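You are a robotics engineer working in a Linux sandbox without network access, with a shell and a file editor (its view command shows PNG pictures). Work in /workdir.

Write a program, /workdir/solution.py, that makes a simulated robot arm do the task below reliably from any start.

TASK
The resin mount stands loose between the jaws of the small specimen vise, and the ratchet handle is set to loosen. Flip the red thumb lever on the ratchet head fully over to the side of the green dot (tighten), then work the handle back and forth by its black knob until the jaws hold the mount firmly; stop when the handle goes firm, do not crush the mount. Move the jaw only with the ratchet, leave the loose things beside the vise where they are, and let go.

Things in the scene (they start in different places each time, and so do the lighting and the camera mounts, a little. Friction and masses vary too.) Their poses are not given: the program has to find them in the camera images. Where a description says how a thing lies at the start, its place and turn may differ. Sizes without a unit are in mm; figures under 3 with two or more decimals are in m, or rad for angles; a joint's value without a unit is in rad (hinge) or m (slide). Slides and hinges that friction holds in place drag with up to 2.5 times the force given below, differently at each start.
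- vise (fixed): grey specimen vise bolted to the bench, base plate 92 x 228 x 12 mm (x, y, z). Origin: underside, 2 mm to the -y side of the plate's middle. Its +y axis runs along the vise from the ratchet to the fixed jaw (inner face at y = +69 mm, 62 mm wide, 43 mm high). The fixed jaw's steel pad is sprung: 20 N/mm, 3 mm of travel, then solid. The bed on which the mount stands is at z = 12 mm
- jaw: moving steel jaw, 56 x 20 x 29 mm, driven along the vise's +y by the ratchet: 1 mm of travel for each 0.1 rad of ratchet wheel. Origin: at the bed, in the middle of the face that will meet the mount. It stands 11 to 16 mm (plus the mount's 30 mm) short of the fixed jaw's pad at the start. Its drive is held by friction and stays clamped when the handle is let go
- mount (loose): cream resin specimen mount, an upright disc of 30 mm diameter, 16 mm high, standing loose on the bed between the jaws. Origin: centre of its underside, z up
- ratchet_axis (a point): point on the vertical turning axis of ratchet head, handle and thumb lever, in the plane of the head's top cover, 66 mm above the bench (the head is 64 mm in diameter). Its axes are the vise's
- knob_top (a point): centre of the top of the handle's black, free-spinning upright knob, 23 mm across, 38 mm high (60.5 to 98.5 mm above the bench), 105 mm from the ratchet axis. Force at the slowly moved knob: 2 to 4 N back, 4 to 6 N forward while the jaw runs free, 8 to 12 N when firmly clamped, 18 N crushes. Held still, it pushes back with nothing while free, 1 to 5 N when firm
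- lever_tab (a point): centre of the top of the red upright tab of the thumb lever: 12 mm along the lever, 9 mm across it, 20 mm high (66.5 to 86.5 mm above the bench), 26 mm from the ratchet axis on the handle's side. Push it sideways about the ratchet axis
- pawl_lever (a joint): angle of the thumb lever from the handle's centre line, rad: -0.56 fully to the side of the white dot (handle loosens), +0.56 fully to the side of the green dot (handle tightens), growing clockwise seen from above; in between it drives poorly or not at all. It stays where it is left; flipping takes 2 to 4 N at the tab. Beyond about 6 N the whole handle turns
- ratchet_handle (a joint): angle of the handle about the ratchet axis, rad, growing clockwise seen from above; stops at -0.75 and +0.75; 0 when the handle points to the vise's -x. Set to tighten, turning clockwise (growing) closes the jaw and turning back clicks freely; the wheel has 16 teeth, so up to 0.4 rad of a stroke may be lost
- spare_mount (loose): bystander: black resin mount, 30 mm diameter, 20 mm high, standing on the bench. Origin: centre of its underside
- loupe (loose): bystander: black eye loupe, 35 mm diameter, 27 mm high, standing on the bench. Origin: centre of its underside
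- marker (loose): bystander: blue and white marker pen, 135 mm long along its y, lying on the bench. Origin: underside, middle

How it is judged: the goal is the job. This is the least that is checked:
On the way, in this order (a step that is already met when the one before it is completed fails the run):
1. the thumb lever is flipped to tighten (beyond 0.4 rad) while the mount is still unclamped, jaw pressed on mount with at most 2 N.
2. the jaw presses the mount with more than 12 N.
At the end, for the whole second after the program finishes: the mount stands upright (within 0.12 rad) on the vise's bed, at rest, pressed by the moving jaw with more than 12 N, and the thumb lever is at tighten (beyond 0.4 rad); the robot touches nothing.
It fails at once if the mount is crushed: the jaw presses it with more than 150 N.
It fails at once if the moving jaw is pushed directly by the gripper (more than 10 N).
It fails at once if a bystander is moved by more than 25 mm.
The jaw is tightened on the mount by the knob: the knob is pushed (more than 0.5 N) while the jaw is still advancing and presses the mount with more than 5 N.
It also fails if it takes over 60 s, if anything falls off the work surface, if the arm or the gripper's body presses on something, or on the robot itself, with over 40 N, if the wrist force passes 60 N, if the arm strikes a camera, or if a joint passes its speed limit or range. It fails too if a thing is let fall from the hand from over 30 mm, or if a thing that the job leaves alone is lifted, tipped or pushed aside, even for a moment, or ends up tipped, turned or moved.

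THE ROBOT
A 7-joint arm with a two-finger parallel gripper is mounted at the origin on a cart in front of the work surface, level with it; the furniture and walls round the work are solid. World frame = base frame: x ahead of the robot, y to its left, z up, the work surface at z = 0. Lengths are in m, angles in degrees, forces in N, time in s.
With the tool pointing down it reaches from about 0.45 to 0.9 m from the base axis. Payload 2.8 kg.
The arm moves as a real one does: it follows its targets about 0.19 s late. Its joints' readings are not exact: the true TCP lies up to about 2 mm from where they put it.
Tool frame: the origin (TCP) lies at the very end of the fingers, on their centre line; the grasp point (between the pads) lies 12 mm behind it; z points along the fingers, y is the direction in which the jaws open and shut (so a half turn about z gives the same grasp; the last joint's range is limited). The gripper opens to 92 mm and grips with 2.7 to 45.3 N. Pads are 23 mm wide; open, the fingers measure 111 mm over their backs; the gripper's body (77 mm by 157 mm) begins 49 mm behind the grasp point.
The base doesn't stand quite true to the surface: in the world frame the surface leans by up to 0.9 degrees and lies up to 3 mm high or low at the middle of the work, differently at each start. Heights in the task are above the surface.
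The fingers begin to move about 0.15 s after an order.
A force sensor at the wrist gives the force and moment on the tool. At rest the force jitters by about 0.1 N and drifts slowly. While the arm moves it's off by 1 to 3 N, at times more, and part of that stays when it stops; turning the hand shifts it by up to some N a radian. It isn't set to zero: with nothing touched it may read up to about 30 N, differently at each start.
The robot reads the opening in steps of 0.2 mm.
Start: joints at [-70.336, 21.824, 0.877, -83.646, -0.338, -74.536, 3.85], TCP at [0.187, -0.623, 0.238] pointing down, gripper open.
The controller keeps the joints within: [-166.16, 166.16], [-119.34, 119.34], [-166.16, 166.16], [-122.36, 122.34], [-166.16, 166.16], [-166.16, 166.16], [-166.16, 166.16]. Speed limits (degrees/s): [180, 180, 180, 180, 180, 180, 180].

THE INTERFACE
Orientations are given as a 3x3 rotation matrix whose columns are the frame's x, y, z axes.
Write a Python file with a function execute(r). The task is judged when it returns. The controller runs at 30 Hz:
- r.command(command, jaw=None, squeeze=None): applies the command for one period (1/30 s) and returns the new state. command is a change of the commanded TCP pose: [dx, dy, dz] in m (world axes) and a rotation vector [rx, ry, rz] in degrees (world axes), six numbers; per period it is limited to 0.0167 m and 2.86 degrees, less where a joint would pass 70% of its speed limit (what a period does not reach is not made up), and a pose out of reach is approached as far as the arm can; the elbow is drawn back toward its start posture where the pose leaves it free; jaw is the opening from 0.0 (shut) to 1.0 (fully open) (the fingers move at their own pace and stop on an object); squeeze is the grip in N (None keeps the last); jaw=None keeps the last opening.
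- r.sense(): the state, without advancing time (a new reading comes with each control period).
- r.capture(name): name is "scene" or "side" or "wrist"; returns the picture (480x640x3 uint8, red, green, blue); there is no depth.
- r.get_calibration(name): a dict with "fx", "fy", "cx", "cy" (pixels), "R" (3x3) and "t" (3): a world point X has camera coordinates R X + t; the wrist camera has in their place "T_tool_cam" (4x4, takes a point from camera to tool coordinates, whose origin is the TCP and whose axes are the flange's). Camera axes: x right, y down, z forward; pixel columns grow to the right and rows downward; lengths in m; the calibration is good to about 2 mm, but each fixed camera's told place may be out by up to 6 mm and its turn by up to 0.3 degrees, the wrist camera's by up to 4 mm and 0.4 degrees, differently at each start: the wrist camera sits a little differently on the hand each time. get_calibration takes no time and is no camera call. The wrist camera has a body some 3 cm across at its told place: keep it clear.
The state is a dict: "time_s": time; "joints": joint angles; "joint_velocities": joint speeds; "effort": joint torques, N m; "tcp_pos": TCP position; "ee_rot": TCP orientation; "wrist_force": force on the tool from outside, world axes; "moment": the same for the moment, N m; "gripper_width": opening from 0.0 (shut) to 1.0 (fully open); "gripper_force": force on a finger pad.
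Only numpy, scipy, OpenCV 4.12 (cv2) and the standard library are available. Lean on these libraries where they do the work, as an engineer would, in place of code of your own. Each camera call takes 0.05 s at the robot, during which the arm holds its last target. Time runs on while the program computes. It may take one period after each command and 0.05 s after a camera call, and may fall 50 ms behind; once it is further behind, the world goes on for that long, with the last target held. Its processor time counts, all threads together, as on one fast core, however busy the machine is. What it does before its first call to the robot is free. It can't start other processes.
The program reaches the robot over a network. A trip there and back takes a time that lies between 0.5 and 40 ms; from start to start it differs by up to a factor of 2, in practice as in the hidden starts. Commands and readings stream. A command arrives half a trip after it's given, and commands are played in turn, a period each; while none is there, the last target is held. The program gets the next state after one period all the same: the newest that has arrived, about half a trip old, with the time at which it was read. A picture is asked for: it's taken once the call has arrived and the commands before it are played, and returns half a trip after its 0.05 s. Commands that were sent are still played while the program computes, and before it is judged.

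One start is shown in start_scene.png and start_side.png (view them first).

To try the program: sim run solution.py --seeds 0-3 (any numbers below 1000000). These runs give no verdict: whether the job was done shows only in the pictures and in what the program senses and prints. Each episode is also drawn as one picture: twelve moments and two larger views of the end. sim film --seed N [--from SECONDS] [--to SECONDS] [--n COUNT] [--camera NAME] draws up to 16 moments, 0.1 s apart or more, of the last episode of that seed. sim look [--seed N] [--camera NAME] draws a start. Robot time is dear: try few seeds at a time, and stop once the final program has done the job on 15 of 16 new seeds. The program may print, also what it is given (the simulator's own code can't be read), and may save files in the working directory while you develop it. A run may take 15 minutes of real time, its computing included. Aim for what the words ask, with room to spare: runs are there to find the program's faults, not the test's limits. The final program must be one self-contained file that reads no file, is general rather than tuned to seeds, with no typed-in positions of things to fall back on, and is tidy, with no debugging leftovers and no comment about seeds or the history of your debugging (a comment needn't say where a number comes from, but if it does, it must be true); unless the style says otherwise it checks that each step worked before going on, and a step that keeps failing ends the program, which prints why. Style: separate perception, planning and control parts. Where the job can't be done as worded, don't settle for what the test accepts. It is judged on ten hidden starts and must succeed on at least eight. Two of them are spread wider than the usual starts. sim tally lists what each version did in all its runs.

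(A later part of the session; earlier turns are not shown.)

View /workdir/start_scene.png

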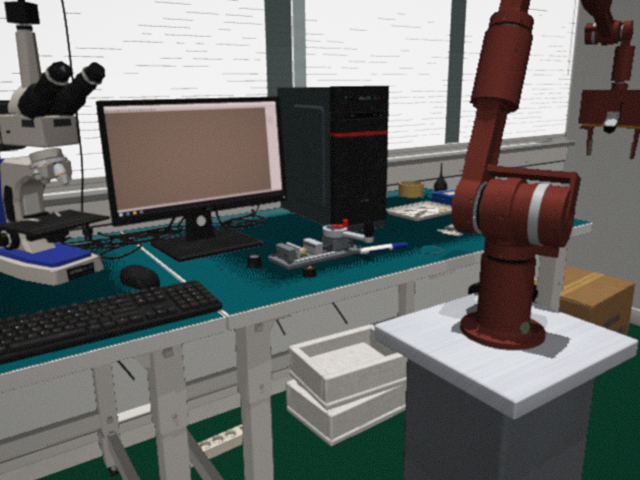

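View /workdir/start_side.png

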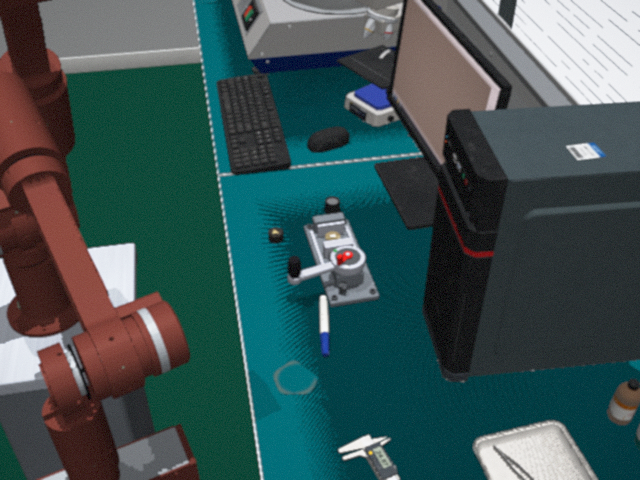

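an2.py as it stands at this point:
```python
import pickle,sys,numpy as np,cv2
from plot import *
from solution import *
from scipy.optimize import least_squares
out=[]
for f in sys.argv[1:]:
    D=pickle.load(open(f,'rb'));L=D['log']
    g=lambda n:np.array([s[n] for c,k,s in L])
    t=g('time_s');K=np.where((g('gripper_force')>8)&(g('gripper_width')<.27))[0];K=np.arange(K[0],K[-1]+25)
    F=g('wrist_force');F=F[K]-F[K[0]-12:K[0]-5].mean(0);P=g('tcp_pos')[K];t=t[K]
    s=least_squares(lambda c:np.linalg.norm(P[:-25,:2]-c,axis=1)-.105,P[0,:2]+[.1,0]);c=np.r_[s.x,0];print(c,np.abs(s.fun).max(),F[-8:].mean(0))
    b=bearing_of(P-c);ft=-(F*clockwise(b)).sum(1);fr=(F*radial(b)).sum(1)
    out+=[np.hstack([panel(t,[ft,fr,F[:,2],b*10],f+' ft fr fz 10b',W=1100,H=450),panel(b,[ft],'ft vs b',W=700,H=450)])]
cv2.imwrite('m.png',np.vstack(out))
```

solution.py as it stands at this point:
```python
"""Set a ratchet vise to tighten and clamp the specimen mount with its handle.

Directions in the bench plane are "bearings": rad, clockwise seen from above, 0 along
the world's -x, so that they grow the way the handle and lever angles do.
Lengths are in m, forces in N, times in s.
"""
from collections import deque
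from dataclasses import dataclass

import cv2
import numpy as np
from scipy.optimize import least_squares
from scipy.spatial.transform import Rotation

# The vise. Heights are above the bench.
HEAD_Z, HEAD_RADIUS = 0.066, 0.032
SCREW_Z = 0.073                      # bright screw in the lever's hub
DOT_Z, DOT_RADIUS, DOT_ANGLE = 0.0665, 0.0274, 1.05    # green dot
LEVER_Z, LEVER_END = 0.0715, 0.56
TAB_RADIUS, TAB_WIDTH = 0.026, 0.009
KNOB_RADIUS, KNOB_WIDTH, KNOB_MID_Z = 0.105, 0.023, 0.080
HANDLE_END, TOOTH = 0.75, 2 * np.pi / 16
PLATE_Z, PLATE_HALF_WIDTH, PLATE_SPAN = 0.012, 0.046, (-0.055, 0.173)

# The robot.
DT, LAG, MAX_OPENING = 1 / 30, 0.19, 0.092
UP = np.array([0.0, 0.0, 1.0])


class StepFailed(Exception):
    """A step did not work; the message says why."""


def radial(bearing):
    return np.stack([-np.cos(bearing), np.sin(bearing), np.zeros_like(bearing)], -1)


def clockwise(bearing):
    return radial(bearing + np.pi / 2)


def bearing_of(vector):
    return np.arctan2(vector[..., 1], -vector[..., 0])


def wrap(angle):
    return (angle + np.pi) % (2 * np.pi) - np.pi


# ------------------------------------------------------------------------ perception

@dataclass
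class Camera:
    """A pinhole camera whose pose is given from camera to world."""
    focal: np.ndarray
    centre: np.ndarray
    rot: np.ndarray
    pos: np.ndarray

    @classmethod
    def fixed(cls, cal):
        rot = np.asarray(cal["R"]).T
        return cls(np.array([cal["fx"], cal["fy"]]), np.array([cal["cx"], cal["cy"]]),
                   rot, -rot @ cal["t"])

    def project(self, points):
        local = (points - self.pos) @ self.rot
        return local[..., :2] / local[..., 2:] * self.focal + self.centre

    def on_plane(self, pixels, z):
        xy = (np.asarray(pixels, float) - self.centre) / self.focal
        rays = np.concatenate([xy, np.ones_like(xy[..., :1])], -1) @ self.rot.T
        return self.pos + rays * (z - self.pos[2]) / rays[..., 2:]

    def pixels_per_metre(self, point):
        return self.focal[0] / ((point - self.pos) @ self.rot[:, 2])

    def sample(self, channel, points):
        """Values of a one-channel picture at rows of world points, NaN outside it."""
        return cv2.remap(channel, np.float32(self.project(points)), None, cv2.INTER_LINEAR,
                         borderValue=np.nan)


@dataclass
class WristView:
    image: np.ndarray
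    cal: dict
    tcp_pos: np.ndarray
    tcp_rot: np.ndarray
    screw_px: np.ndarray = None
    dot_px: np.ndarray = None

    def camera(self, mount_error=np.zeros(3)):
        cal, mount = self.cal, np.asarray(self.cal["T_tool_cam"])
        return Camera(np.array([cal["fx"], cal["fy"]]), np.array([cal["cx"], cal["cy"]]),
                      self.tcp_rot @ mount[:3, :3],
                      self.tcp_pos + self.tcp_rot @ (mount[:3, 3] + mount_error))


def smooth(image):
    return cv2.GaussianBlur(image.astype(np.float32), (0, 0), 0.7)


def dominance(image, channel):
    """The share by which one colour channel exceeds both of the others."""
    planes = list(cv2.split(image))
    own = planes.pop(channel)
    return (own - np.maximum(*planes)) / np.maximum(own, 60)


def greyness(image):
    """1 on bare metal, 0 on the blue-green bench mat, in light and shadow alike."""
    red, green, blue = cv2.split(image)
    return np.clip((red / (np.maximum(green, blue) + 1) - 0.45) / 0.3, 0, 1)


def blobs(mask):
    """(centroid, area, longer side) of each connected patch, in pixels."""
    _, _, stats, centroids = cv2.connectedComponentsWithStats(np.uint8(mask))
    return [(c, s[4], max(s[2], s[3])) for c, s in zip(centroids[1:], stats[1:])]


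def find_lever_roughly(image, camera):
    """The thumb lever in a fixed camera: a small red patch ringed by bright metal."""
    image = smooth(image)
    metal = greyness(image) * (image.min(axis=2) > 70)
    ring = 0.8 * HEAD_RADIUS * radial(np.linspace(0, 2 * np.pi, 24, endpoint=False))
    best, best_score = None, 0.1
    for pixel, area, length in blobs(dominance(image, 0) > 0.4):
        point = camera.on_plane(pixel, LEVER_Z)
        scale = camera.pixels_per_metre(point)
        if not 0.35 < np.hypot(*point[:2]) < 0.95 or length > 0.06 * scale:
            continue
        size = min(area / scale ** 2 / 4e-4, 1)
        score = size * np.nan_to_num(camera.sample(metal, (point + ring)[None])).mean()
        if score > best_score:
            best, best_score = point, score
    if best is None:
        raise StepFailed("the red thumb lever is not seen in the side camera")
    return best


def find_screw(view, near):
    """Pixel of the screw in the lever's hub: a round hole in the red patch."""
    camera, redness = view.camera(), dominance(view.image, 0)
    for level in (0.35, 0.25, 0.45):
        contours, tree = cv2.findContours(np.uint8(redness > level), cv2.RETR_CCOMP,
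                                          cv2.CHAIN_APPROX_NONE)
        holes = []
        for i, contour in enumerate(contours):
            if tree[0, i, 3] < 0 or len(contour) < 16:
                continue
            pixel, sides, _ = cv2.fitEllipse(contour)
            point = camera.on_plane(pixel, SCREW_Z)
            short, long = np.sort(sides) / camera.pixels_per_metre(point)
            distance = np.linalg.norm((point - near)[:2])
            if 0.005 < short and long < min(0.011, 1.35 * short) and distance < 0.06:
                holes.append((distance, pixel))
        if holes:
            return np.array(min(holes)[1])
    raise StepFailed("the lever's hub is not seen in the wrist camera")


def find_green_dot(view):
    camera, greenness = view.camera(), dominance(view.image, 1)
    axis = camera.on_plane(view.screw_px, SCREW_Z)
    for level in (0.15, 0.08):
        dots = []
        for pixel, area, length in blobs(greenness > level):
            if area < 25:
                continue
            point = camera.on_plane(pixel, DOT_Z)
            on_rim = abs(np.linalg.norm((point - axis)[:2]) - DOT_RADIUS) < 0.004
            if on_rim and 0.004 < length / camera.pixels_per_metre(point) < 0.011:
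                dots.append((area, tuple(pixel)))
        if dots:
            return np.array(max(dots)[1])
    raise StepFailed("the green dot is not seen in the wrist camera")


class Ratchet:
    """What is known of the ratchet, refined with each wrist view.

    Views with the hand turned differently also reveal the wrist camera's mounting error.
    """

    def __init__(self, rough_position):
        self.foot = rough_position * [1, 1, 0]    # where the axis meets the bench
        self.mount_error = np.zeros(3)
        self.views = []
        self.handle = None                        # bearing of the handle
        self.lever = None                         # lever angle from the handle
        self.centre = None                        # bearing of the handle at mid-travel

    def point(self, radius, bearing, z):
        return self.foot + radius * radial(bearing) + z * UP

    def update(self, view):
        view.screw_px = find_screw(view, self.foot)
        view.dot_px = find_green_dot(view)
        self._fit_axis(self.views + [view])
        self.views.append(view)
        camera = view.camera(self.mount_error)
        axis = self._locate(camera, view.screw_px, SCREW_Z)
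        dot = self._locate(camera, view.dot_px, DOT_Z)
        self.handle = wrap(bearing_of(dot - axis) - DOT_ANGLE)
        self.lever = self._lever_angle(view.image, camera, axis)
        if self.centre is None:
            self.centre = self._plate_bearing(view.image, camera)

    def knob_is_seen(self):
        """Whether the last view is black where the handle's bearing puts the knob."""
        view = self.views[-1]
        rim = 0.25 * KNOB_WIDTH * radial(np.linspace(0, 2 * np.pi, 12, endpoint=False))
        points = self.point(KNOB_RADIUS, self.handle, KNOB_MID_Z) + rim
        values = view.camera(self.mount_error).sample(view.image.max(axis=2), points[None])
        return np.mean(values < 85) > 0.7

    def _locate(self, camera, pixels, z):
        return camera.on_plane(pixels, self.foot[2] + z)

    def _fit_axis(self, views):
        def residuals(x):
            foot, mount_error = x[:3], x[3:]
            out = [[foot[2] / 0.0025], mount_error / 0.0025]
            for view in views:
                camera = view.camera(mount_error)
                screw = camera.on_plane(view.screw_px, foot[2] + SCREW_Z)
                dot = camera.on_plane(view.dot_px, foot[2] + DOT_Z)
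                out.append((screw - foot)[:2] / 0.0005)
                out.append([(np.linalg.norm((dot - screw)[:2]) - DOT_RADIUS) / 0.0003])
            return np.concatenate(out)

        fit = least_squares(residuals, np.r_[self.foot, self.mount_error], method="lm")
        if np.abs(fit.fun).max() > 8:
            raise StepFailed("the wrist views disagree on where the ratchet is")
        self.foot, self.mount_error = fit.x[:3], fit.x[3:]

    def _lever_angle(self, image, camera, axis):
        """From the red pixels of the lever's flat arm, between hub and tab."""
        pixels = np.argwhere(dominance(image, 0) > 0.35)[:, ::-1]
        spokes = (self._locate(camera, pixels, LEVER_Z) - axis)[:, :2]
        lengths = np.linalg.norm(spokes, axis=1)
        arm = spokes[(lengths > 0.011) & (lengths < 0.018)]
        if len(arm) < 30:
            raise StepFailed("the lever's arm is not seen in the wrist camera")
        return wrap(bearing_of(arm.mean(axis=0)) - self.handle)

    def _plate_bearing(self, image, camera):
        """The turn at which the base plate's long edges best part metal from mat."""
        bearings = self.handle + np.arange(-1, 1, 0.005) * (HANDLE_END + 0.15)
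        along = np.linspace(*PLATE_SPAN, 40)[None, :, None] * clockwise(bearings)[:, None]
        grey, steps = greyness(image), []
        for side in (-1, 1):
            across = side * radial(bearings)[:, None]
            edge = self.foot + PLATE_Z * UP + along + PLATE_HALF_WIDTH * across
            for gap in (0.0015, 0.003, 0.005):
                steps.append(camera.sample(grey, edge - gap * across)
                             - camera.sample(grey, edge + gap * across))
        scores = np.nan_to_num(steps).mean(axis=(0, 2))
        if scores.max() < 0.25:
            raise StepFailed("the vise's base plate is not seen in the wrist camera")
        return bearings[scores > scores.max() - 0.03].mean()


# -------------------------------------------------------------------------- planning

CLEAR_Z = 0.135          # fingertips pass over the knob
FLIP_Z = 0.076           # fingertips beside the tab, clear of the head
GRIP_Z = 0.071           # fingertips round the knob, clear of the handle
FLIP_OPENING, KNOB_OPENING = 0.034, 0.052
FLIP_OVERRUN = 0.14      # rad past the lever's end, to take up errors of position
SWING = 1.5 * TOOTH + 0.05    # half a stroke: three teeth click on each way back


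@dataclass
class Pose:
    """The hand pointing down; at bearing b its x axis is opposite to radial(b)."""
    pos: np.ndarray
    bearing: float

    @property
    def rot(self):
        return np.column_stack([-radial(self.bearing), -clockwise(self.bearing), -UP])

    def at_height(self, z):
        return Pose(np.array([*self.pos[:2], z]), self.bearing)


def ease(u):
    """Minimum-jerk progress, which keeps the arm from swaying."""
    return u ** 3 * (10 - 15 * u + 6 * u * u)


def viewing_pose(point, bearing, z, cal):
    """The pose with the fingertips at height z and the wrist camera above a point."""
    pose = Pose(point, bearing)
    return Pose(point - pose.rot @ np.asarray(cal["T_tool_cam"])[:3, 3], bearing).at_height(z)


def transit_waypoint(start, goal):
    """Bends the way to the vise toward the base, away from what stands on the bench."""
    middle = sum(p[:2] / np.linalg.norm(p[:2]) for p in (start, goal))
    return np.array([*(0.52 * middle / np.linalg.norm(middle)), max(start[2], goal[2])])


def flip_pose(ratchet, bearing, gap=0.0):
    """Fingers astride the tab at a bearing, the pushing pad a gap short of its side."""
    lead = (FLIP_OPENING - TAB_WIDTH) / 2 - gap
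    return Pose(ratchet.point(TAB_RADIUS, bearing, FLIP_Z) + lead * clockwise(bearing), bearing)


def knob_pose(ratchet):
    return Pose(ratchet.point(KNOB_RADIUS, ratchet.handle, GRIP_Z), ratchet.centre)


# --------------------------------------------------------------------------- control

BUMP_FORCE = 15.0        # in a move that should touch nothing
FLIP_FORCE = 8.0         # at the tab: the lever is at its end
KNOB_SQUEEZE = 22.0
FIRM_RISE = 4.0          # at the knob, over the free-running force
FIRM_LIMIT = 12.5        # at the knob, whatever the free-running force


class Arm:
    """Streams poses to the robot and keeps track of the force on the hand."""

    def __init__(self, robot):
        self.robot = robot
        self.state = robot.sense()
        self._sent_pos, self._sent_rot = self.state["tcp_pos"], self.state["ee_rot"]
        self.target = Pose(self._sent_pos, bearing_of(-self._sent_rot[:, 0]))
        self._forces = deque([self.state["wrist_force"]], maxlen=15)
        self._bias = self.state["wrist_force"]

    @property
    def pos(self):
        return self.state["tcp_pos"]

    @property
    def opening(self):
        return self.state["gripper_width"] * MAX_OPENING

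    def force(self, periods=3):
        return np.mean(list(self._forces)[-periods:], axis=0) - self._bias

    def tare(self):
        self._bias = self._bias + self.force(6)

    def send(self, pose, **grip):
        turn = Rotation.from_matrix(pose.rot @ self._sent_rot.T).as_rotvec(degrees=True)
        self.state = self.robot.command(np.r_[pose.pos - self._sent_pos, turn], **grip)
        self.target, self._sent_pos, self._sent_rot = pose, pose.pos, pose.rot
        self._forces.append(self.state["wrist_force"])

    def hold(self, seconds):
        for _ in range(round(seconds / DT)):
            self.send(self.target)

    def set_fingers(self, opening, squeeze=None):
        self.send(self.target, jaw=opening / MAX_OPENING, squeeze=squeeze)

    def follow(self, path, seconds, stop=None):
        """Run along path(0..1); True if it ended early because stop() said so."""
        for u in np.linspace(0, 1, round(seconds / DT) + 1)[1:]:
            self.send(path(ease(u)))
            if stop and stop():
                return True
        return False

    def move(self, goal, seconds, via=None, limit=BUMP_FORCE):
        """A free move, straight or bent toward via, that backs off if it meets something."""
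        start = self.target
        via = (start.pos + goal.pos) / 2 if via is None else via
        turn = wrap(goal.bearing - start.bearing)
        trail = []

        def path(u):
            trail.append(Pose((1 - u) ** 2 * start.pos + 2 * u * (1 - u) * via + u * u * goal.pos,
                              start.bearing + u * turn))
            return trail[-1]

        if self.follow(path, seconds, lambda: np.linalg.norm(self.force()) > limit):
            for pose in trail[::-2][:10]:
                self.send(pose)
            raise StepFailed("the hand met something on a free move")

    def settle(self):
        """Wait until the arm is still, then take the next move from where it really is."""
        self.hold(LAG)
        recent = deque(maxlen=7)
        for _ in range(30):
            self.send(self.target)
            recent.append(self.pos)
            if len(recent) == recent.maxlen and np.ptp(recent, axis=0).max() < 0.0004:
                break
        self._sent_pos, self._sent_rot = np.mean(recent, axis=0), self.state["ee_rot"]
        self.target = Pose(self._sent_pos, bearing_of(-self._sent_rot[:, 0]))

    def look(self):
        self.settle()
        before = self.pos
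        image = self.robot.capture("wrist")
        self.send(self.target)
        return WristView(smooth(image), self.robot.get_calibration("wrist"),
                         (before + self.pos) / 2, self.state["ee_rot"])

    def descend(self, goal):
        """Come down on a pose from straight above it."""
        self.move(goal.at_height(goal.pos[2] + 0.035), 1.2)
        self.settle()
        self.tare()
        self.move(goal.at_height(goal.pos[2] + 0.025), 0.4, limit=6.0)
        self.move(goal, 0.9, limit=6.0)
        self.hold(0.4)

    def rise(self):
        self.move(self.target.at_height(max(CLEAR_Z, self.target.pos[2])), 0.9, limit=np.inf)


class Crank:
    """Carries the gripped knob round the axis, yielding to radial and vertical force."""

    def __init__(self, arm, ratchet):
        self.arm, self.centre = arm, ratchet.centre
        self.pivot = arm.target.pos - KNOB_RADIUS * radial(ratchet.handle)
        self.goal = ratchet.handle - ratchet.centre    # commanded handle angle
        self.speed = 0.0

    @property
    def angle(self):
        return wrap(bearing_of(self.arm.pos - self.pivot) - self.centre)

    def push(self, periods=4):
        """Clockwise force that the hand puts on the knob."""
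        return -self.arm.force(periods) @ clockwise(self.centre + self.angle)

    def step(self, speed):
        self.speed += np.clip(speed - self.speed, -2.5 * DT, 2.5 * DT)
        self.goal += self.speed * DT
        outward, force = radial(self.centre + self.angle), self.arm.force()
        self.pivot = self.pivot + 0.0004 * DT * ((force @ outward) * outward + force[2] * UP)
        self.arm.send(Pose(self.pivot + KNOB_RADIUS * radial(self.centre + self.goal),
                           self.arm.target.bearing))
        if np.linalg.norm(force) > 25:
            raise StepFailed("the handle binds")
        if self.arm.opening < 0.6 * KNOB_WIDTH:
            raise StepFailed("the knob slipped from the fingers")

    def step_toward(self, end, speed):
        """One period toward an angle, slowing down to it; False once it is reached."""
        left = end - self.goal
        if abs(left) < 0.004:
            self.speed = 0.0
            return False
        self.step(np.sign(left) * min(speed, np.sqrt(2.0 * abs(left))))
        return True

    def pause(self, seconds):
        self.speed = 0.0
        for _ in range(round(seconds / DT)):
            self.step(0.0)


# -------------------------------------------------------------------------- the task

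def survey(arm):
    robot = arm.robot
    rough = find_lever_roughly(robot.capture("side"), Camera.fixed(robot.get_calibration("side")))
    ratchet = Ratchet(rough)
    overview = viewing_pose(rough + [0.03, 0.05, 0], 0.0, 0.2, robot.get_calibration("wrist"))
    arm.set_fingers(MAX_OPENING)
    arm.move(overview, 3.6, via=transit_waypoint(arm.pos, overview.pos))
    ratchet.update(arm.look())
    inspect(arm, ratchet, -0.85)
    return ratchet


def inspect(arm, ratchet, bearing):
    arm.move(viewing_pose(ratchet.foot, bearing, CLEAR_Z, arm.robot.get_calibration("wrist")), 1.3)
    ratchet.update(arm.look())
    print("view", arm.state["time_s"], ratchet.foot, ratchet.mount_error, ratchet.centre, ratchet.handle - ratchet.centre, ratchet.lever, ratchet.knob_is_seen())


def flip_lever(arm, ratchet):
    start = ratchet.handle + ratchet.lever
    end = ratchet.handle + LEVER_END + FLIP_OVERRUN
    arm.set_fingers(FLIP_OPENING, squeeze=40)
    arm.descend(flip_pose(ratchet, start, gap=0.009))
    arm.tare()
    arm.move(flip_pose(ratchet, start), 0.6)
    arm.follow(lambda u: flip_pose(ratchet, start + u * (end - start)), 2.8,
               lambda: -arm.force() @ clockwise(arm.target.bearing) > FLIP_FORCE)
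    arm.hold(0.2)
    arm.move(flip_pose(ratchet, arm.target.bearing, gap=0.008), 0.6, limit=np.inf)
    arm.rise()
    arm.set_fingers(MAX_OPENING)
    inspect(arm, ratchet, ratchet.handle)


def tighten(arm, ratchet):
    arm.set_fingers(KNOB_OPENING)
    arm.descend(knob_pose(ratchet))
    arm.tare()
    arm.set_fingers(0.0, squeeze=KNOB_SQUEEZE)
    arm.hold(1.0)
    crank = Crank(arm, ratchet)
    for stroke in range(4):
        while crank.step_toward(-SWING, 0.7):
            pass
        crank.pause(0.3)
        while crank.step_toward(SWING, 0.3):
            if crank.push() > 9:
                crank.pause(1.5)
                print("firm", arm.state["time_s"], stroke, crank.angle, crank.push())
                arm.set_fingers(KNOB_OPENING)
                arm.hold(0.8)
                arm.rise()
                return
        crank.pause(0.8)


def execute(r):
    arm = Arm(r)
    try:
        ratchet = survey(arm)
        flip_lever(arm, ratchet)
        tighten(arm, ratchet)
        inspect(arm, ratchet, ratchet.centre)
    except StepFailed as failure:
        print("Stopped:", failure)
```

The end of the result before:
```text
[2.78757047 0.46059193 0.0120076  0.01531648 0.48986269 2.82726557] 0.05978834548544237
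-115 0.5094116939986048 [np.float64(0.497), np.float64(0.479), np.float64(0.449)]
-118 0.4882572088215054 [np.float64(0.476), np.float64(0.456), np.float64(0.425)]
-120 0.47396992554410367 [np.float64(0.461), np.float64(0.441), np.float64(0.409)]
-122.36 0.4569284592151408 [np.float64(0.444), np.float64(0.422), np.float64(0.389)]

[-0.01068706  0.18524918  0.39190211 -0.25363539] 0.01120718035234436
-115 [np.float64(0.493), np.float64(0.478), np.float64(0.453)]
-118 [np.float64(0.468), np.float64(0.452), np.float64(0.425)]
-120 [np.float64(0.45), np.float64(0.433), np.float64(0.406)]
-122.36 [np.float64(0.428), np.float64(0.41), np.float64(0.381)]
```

```bash
cd /workdir; python3 - <<'E'
s=open('solution.py').read()
a=s.index('    def knob_is_seen');b=s.index('    def _locate')
s=s[:a]+s[b:]
s=s.replace("KNOB_RADIUS, KNOB_WIDTH, KNOB_MID_Z = 0.105, 0.023, 0.080","KNOB_RADIUS, KNOB_WIDTH = 0.105, 0.023")
s=s.replace("HANDLE_END, TOOTH = 0.75, 2 * np.pi / 16","HANDLE_END = 0.75")
s=s.replace("from dataclasses import dataclass","from dataclasses import dataclass, replace")
s=s[:s.index('# -------------------------------------------------------------------------- planning')]
s+='''# -------------------------------------------------------------------------- planning

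OVERVIEW_Z = 0.2
CLEAR_Z = 0.135          # fingertips pass over the knob
FLIP_Z = 0.076           # fingertips beside the tab, clear of the head
GRIP_Z = 0.072           # fingertips round the knob, clear of the handle
FLIP_OPENING, KNOB_OPENING = 0.034, 0.052
SWING = HANDLE_END - 0.09
INNER_REACH = 0.46       # nearer to the base than this, the hand has to lean
HAND_LENGTH = 0.3        # from the wrist to the fingertips, roughly


@dataclass
class Pose:
    """The hand pointing down, its x axis (the camera's side) opposite to radial(bearing).

    Leaning tips it about the jaws' direction, the wrist going to the camera's side.
    """
    pos: np.ndarray
    bearing: float
    lean: float = 0.0

    @property
    def rot(self):
        upright = np.column_stack([-radial(self.bearing), -clockwise(self.bearing), -UP])
        return upright @ Rotation.from_euler("y", -self.lean).as_matrix()

    def shifted(self, offset):
        return replace(self, pos=self.pos + offset)

    def at_height(self, z):
        return self.shifted((z - self.pos[2]) * UP)


def ease(u):
    """Minimum-jerk progress, which keeps the arm from swaying."""
    return u ** 3 * (10 - 15 * u + 6 * u * u)


def line(start, goal, via=None):
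    """The path u -> pose between two poses, straight or bent toward a point."""
    via = (start.pos + goal.pos) / 2 if via is None else via
    turn = wrap(goal.bearing - start.bearing)
    return lambda u: Pose((1 - u) ** 2 * start.pos + 2 * u * (1 - u) * via + u * u * goal.pos,
                          start.bearing + u * turn, start.lean + u * (goal.lean - start.lean))


def transit_waypoint(start, goal):
    """Bends the way to the vise toward the base, away from what stands on the bench."""
    middle = sum(p[:2] / np.linalg.norm(p[:2]) for p in (start, goal))
    middle *= (INNER_REACH + 0.06) / np.linalg.norm(middle)
    return np.array([*middle, max(start[2], goal[2])])


def lean_for(point, bearing):
    """The lean that keeps the wrist far enough from the base with the TCP at a point."""
    distance = np.linalg.norm(point[:2])
    outward_share = max(-radial(bearing)[:2] @ point[:2] / distance, 0.5)
    return np.clip((INNER_REACH - distance) / (HAND_LENGTH * outward_share), 0, 0.35)


def viewing_pose(point, bearing, z, cal):
    """The wrist camera above a point, or as near to that as the upright hand reaches."""
    xy = (point - Pose(point, bearing).rot @ np.asarray(cal["T_tool_cam"])[:3, 3])[:2]
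    return Pose(np.array([*xy * max(1, INNER_REACH / np.linalg.norm(xy)), z]), bearing)


def flip_pose(ratchet, lever, gap=0.0):
    """Fingers astride the tab at a lever angle, the pushing pad a gap short of its side."""
    bearing = ratchet.handle + lever
    lead = (FLIP_OPENING - TAB_WIDTH) / 2 - gap
    pos = ratchet.point(TAB_RADIUS, bearing, FLIP_Z) + lead * clockwise(bearing)
    return Pose(pos, bearing, lean_for(pos, bearing))


def knob_pose(ratchet):
    """Fingers round the knob; the knob spins, so this turn of the hand serves all the stroke."""
    stroke = ratchet.point(KNOB_RADIUS, ratchet.centre + np.linspace(-SWING, SWING, 15), GRIP_Z)
    lean = max(lean_for(point, ratchet.centre) for point in stroke)
    knob = ratchet.point(KNOB_RADIUS, ratchet.handle, GRIP_Z)
    return Pose(knob + 0.012 * np.sin(lean) * radial(ratchet.centre), ratchet.centre, lean)


# --------------------------------------------------------------------------- control

BUMP_FORCE, LANDING_FORCE = 20.0, 8.0    # in moves that should touch nothing
FLIP_FORCE = 9.0         # at the tab: the lever is at its end
KNOB_SQUEEZE = 22.0
BIND_FORCE = 35.0        # on the knob, in any direction
FIRM_RISE = 3.8          # at the knob over the free-running force: 40 N at the jaw
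PUSH_LIMIT = 14.0        # at the knob, whatever the free-running force
FORWARD_SPEED, BACK_SPEED = 0.33, 0.7    # rad/s
FREE_RUN = (0.5, 0.95)   # rad into the first stroke: pawl engaged, mount not yet clamped
DEADLINE = 56.0


class Arm:
    """Streams poses to the robot and keeps track of the force on the hand."""

    def __init__(self, robot):
        self.robot = robot
        self.state = robot.sense()
        self._sent_rot = self.state["ee_rot"]
        self.target = Pose(self.pos, bearing_of(-self._sent_rot[:, 0]))
        self._forces = deque([self.state["wrist_force"]], maxlen=15)
        self._bias = self.state["wrist_force"]

    @property
    def pos(self):
        return self.state["tcp_pos"]

    @property
    def opening(self):
        return self.state["gripper_width"] * MAX_OPENING

    def force(self, periods=3):
        return np.mean(list(self._forces)[-periods:], axis=0) - self._bias

    def tare(self):
        self._bias = self._bias + self.force(6)

    def check_time(self):
        if self.state["time_s"] > DEADLINE:
            raise StepFailed("out of time")

    def send(self, pose, **grip):
        rot = pose.rot
        turn = Rotation.from_matrix(rot @ self._sent_rot.T).as_rotvec(degrees=True)
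        self.state = self.robot.command(np.r_[pose.pos - self.target.pos, turn], **grip)
        self.target, self._sent_rot = pose, rot
        self._forces.append(self.state["wrist_force"])

    def hold(self, seconds):
        for _ in range(round(seconds / DT)):
            self.send(self.target)

    def set_fingers(self, opening, squeeze=None):
        self.send(self.target, jaw=opening / MAX_OPENING, squeeze=squeeze)

    def follow(self, path, seconds, limit=BUMP_FORCE):
        """Run along path(0..1); on a force over the limit, back off and fail."""
        poses = [path(ease(u)) for u in np.linspace(0, 1, round(seconds / DT) + 1)]
        for i, pose in enumerate(poses[1:], 1):
            self.send(pose)
            if np.linalg.norm(self.force()) > limit:
                for earlier in poses[i::-1][:12]:
                    self.send(earlier)
                raise StepFailed("the hand met something unexpected")

    def move(self, goal, seconds, via=None, limit=BUMP_FORCE):
        self.follow(line(self.target, goal, via), seconds, limit)

    def settle(self):
        """Wait until the arm is still, then take the next move from where it really is."""
        self.hold(LAG)
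        recent = deque(maxlen=7)
        for _ in range(30):
            self.send(self.target)
            recent.append(self.pos)
            if len(recent) == recent.maxlen and np.ptp(recent, axis=0).max() < 0.0004:
                break
        self.target = replace(self.target, pos=np.mean(recent, axis=0))
        self._sent_rot = self.state["ee_rot"]

    def look(self):
        self.settle()
        before = self.pos
        image = self.robot.capture("wrist")
        self.send(self.target)
        return WristView(smooth(image), self.robot.get_calibration("wrist"),
                         (before + self.pos) / 2, self.state["ee_rot"])

    def descend(self, goal):
        """Come down on a pose from above it, and check that the hand got there."""
        self.move(goal.shifted(0.04 * UP), 1.2)
        self.settle()
        self.tare()
        self.move(goal.shifted(0.032 * UP), 0.3, limit=LANDING_FORCE)
        self.move(goal, 0.8, limit=LANDING_FORCE)
        self.hold(0.4)
        if np.linalg.norm(self.pos - goal.pos) > 0.006:
            raise StepFailed("the hand did not reach its place")
        self.tare()

    def rise(self):
        self.move(self.target.at_height(max(CLEAR_Z, self.target.pos[2])), 0.8, limit=np.inf)


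class Crank:
    """Carries the gripped knob round the axis, yielding to radial and vertical force.

    The arm gives under load, so the handle's angle is read from the measured TCP.
    """

    def __init__(self, arm, ratchet):
        self.arm, self.centre = arm, ratchet.centre
        along_pads = radial(self.centre)
        off_knob = arm.pos - ratchet.point(KNOB_RADIUS, ratchet.handle, GRIP_Z)
        self.pivot = ratchet.foot + (off_knob @ along_pads) * along_pads
        self.speed = 0.0

    @property
    def angle(self):
        return wrap(bearing_of(self.arm.pos - self.pivot) - self.centre)

    def push(self, periods=4):
        """Clockwise force that the hand puts on the knob."""
        return -self.arm.force(periods) @ clockwise(self.centre + self.angle)

    def step(self, speed):
        arm = self.arm
        self.speed += np.clip(speed - self.speed, -3 * DT, 3 * DT)
        spoke = arm.target.pos - self.pivot
        advance = Rotation.from_euler("z", -self.speed * DT).apply(spoke) - spoke
        outward, force = radial(self.centre + self.angle), arm.force()
        give = 0.0004 * DT * ((force @ outward) * outward + force[2] * UP)
        arm.send(arm.target.shifted(advance + give))
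        arm.check_time()
        if np.linalg.norm(force) > BIND_FORCE:
            raise StepFailed("the handle binds")
        if arm.opening < 0.6 * KNOB_WIDTH:
            raise StepFailed("the knob slipped from the fingers")

    def swing(self, direction, speed):
        """Steps to the end of a stroke (+1 forward, -1 back), yielding after each period."""
        while (left := SWING - direction * (self.angle + LAG * self.speed)) > 0:
            self.step(direction * min(speed, 0.15 + 3 * left))
            yield
        for _ in range(round(LAG / DT)):
            self.step(0.0)
            yield

    def pause(self, seconds):
        self.speed = 0.0
        for _ in range(round(seconds / DT)):
            self.step(0.0)

    def unload(self):
        """Ease off, so that the hand does not spring forward when it lets go."""
        for _ in range(round(1.5 / DT)):
            if self.push() < 4:
                break
            self.step(-0.12)
        self.pause(LAG)


# -------------------------------------------------------------------------- the task

def with_retries(step, recover, tries=3):
    for left in reversed(range(tries)):
        try:
            return step()
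        except StepFailed as failure:
            if not left:
                raise
            print("Trying again:", failure)
            recover()


def observe(arm, ratchet, point, bearing, z):
    """Update the ratchet from a view of a point, moving a little if the view is no good."""
    arm.check_time()
    cal = arm.robot.get_calibration("wrist")
    pose = viewing_pose(point, bearing, z, cal)
    arm.set_fingers(MAX_OPENING)
    if np.linalg.norm(pose.pos - arm.pos) > 0.25:
        arm.move(pose, 3.5, via=transit_waypoint(arm.pos, pose.pos))
    else:
        arm.move(pose, 1.3)
    with_retries(lambda: ratchet.update(arm.look()),
                 lambda: arm.move(arm.target.shifted(np.array([0.008, 0.015, 0.015])), 0.7))


def look_again(arm, ratchet):
    arm.rise()
    observe(arm, ratchet, ratchet.foot, ratchet.handle, CLEAR_Z)


def survey(arm):
    """Find the ratchet from afar, then from two wrist views with the hand turned between."""
    side = Camera.fixed(arm.robot.get_calibration("side"))
    ratchet = Ratchet(with_retries(lambda: find_lever_roughly(arm.robot.capture("side"), side),
                                   lambda: arm.hold(0.2)))
    observe(arm, ratchet, ratchet.foot + [0.03, 0.05, 0], 0.0, OVERVIEW_Z)
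    observe(arm, ratchet, ratchet.foot, -0.85, CLEAR_Z)
    return ratchet


def flip_lever(arm, ratchet):
    """Push the tab round with one pad, the hand turning with it, and check it by eye."""
    start, home = ratchet.lever, flip_pose(ratchet, LEVER_END)
    if start > LEVER_END - 0.07:
        return
    arm.set_fingers(FLIP_OPENING, squeeze=40)
    arm.descend(flip_pose(ratchet, start, gap=0.009))
    arm.move(flip_pose(ratchet, start), 0.5)
    arm.follow(lambda u: flip_pose(ratchet, start + u * (LEVER_END - start)), 2.2)
    onward = clockwise(home.bearing)
    for _ in range(30):
        if (arm.pos - home.pos) @ onward > 0.001 or -arm.force() @ onward > FLIP_FORCE:
            break
        arm.send(arm.target.shifted(0.012 * DT * onward))
    arm.hold(0.1)
    arm.move(flip_pose(ratchet, LEVER_END, gap=0.007), 0.6, limit=np.inf)
    look_again(arm, ratchet)
    if ratchet.lever < LEVER_END - 0.07:
        raise StepFailed(f"the lever stands at {ratchet.lever:.2f} rad, short of tighten")


def close_on_knob(arm):
    arm.set_fingers(0.0, squeeze=KNOB_SQUEEZE)
    arm.hold(0.6)
    if abs(arm.opening - KNOB_WIDTH) > 0.004:
        raise StepFailed("the fingers did not close on the knob")


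def let_go(arm):
    arm.set_fingers(KNOB_OPENING)
    arm.hold(0.7)


def take_knob(arm, ratchet):
    arm.set_fingers(KNOB_OPENING)
    arm.descend(knob_pose(ratchet))
    close_on_knob(arm)


def stroke_back(crank):
    for _ in crank.swing(-1, BACK_SPEED):
        if crank.push() < -PUSH_LIMIT:
            raise StepFailed("the handle does not click back")


def stroke_forward(crank, free_force):
    """Push to the end of the stroke or until the handle goes firm.

    Returns the free-running force, measured on the way if it was None, and whether it is firm.
    """
    start, samples = crank.angle, []
    for _ in crank.swing(+1, FORWARD_SPEED):
        if free_force is None:
            if crank.angle - start > FREE_RUN[0]:
                samples.append(crank.push(1))
            if crank.angle - start > FREE_RUN[1]:
                free_force = np.median(samples)
            elif crank.push() > PUSH_LIMIT:
                raise StepFailed("the handle is stiff before the jaw can have met the mount")
        elif crank.push() > min(free_force + FIRM_RISE, PUSH_LIMIT):
            crank.pause(0.5)
            if crank.push(8) > min(free_force + FIRM_RISE, PUSH_LIMIT) - 0.5:
                return free_force, True
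    return free_force, False


def tighten(arm, ratchet):
    """Work the handle until it is firm, and let go.

    Letting go shows how far the force sensor has drifted; if the rise in force was
    partly drift, the work goes on.
    """
    crank, free_force, firm = Crank(arm, ratchet), None, False
    for stroke in range(1, 6):
        if not firm:
            stroke_back(crank)
        free_force, firm = stroke_forward(crank, free_force)
        if firm:
            push = crank.push(8)
            crank.unload()
            let_go(arm)
            push -= crank.push(6)
            if push - free_force > 0.65 * FIRM_RISE:
                print(f"Firm in stroke {stroke}: {push:.1f} N at the knob, "
                      f"{free_force:.1f} N while running free.")
                return
            arm.tare()
            close_on_knob(arm)
    raise StepFailed("the handle does not go firm")


def execute(r):
    arm = Arm(r)

    def start_over():
        arm.set_fingers(max(arm.opening + 0.01, FLIP_OPENING))
        arm.hold(0.3)
        look_again(arm, ratchet)

    try:
        ratchet = survey(arm)
        with_retries(lambda: flip_lever(arm, ratchet), start_over)
        print(f"Lever at {ratchet.lever:.2f} rad.")
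        with_retries(lambda: take_knob(arm, ratchet), start_over)
        tighten(arm, ratchet)
    except StepFailed as failure:
        print("Stopped:", failure)
        let_go(arm)
    arm.rise()
    arm.hold(0.3)
'''
s=s.replace("        return self.foot + radius * radial(bearing) + z * UP","        return self.foot + radius * radial(bearing) + z * UP")
s=s.replace("arm.set_fingers(max(arm.opening + 0.01, FLIP_OPENING))","arm.set_fingers(KNOB_OPENING)")
open('solution.py','w').write(s)
w=open('wrap.txt').read()
w=w.replace("    try: _execute(P())\n","""    global Ratchet
    keep = []; R0 = Ratchet
    class Ratchet(R0):
        def update(s, v):
            R0.update(s, v); keep[:] = [s]
            print('view', s.foot, s.mount_error, 'c %.3f h %.3f l %.3f' % (s.centre, s.handle - s.centre, s.lever))
    try:
        _execute(P()); print('T', r.sense()['time_s'])
        a = Arm(P()); a.target.lean = float(np.arcsin(-a.state['ee_rot'][2, 0])); R = keep[0]
        a.move(viewing_pose(R.foot + .12 * clockwise(R.centre) - .01 * radial(R.centre), R.centre, .14, D['cal']['wrist']), 1.4)
        D['end'] = a.look().__dict__; D['R'] = (R.foot, R.centre, R.mount_error)
        print('min j4', min(s['joints'][3] for c, k, s in D['log']))
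""")
open('wrap.txt','w').write(w)
E
cat solution.py wrap.txt > dev.py; sim run dev.py --seeds 15,23,5
```

```text
seed 15: ran (39.16 s)
  peaks (forces smoothed over 0.04 s; joint_speed as a share of its limit): {'wrist_N': 17.36, 'joint_speed': 0.52}
  printed:
    view [0.5117 0.0966 0.0007] [-0.     -0.      0.0007] c 0.299 h 0.412 l -0.514
    view [0.5108 0.0921 0.0003] [-0.0007  0.0044  0.0003] c 0.299 h 0.404 l -0.533
    view [0.5108 0.0927 0.0007] [-0.0004  0.0039  0.0006] c 0.299 h 0.453 l 0.561
    Lever at 0.56 rad.
    Firm in stroke 2: 10.2 N at the knob, 5.9 N while running free.
    T 35.7417
    min j4 -119.14834818148215
    data/r_51207.pkl
seed 23: ran (39.79 s)
  peaks (forces smoothed over 0.04 s; joint_speed as a share of its limit): {'wrist_N': 10.75, 'joint_speed': 0.45}
  printed:
    view [ 0.5724 -0.0688  0.0021] [-0.     -0.      0.0021] c 0.253 h 0.153 l -0.497
    view [ 0.5718 -0.069   0.0023] [-0.0006  0.0003  0.0023] c 0.253 h 0.155 l -0.533
    view [ 0.5724 -0.0678  0.0028] [ 0.0006 -0.0002  0.0028] c 0.253 h 0.152 l 0.565
    Lever at 0.56 rad.
    Firm in stroke 2: 9.0 N at the knob, 5.0 N while running free.
    T 36.575
    min j4 -117.57913397548253
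    data/r_48885.pkl
seed 5: ran (39.26 s)
  peaks (forces smoothed over 0.04 s; joint_speed as a share of its limit): {'wrist_N': 11.81, 'joint_speed': 0.43}
  printed:
    view [ 0.5157 -0.1755 -0.0001] [ 0.      0.     -0.0001] c 0.147 h 0.211 l -0.495
    view [ 0.5126 -0.1761 -0.0008] [-0.003   0.0005 -0.0008] c 0.147 h 0.235 l -0.541
    view [ 0.512  -0.1752 -0.001 ] [-0.0029 -0.0006 -0.0011] c 0.147 h 0.342 l 0.564
    Lever at 0.56 rad.
    Firm in stroke 2: 9.3 N at the knob, 4.8 N while running free.
    T 35.8417
    min j4 -119.48185026153331
    data/r_49243.pkl
seed 5 drawn, picture: /workdir/pics/film_8_5.png
seed 15 drawn, picture: /workdir/pics/film_8_15.png
seed 23 drawn, picture: /workdir/pics/film_8_23.png
3 run
```

```bash
cd /workdir; python3 an2.py data/r_51207.pkl data/r_48885.pkl data/r_49243.pkl
cat > an3.py <<'E'
import pickle,sys,numpy as np,cv2
from solution import *
out=[]
for f in sys.argv[1:]:
    D=pickle.load(open(f,'rb'));foot,c,me=D['R'];row=[]
    n,im,s=D['pics'][1]
    for v in (WristView(smooth(im),D['cal']['wrist'],s['tcp_pos'],s['ee_rot']),WristView(**D['end'])):
        u,w=np.meshgrid(np.arange(800),np.arange(400))
        X=foot+.042*UP+(.18-u[...,None]/8000)*clockwise(c)+(w[...,None]-200)/8000*radial(c)
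        o=cv2.remap(v.image,np.float32(v.camera(me).project(X)),None,cv2.INTER_CUBIC).clip(0,255).astype(np.uint8)[...,::-1].copy()
        for k in range(0,800,8): cv2.line(o,(k,0),(k,400 if k%80==0 else 20),(0,0,255))
        row.append(o)
    out.append(np.hstack(row))
cv2.imwrite('m2.png',np.vstack(out))
E
python3 an3.py data/r_51207.pkl data/r_48885.pkl data/r_49243.pkl
```

View /workdir/m.png

View /workdir/m2.png

View /workdir/pics/film_8_23.png

```text
[0.50821514 0.0932259  0.        ] 0.00010828441291041435 [ 0.0577827  -0.12371996 -0.01674783]
[ 0.57227496 -0.06698974  0.        ] 0.00018345407225374422 [-0.38556379  0.15752554 -0.21860648]
[ 0.5103771  -0.17477538  0.        ] 0.0001339419930081881 [-3.52329883e-01 -2.21653772e-04 -3.03655240e-01]
```

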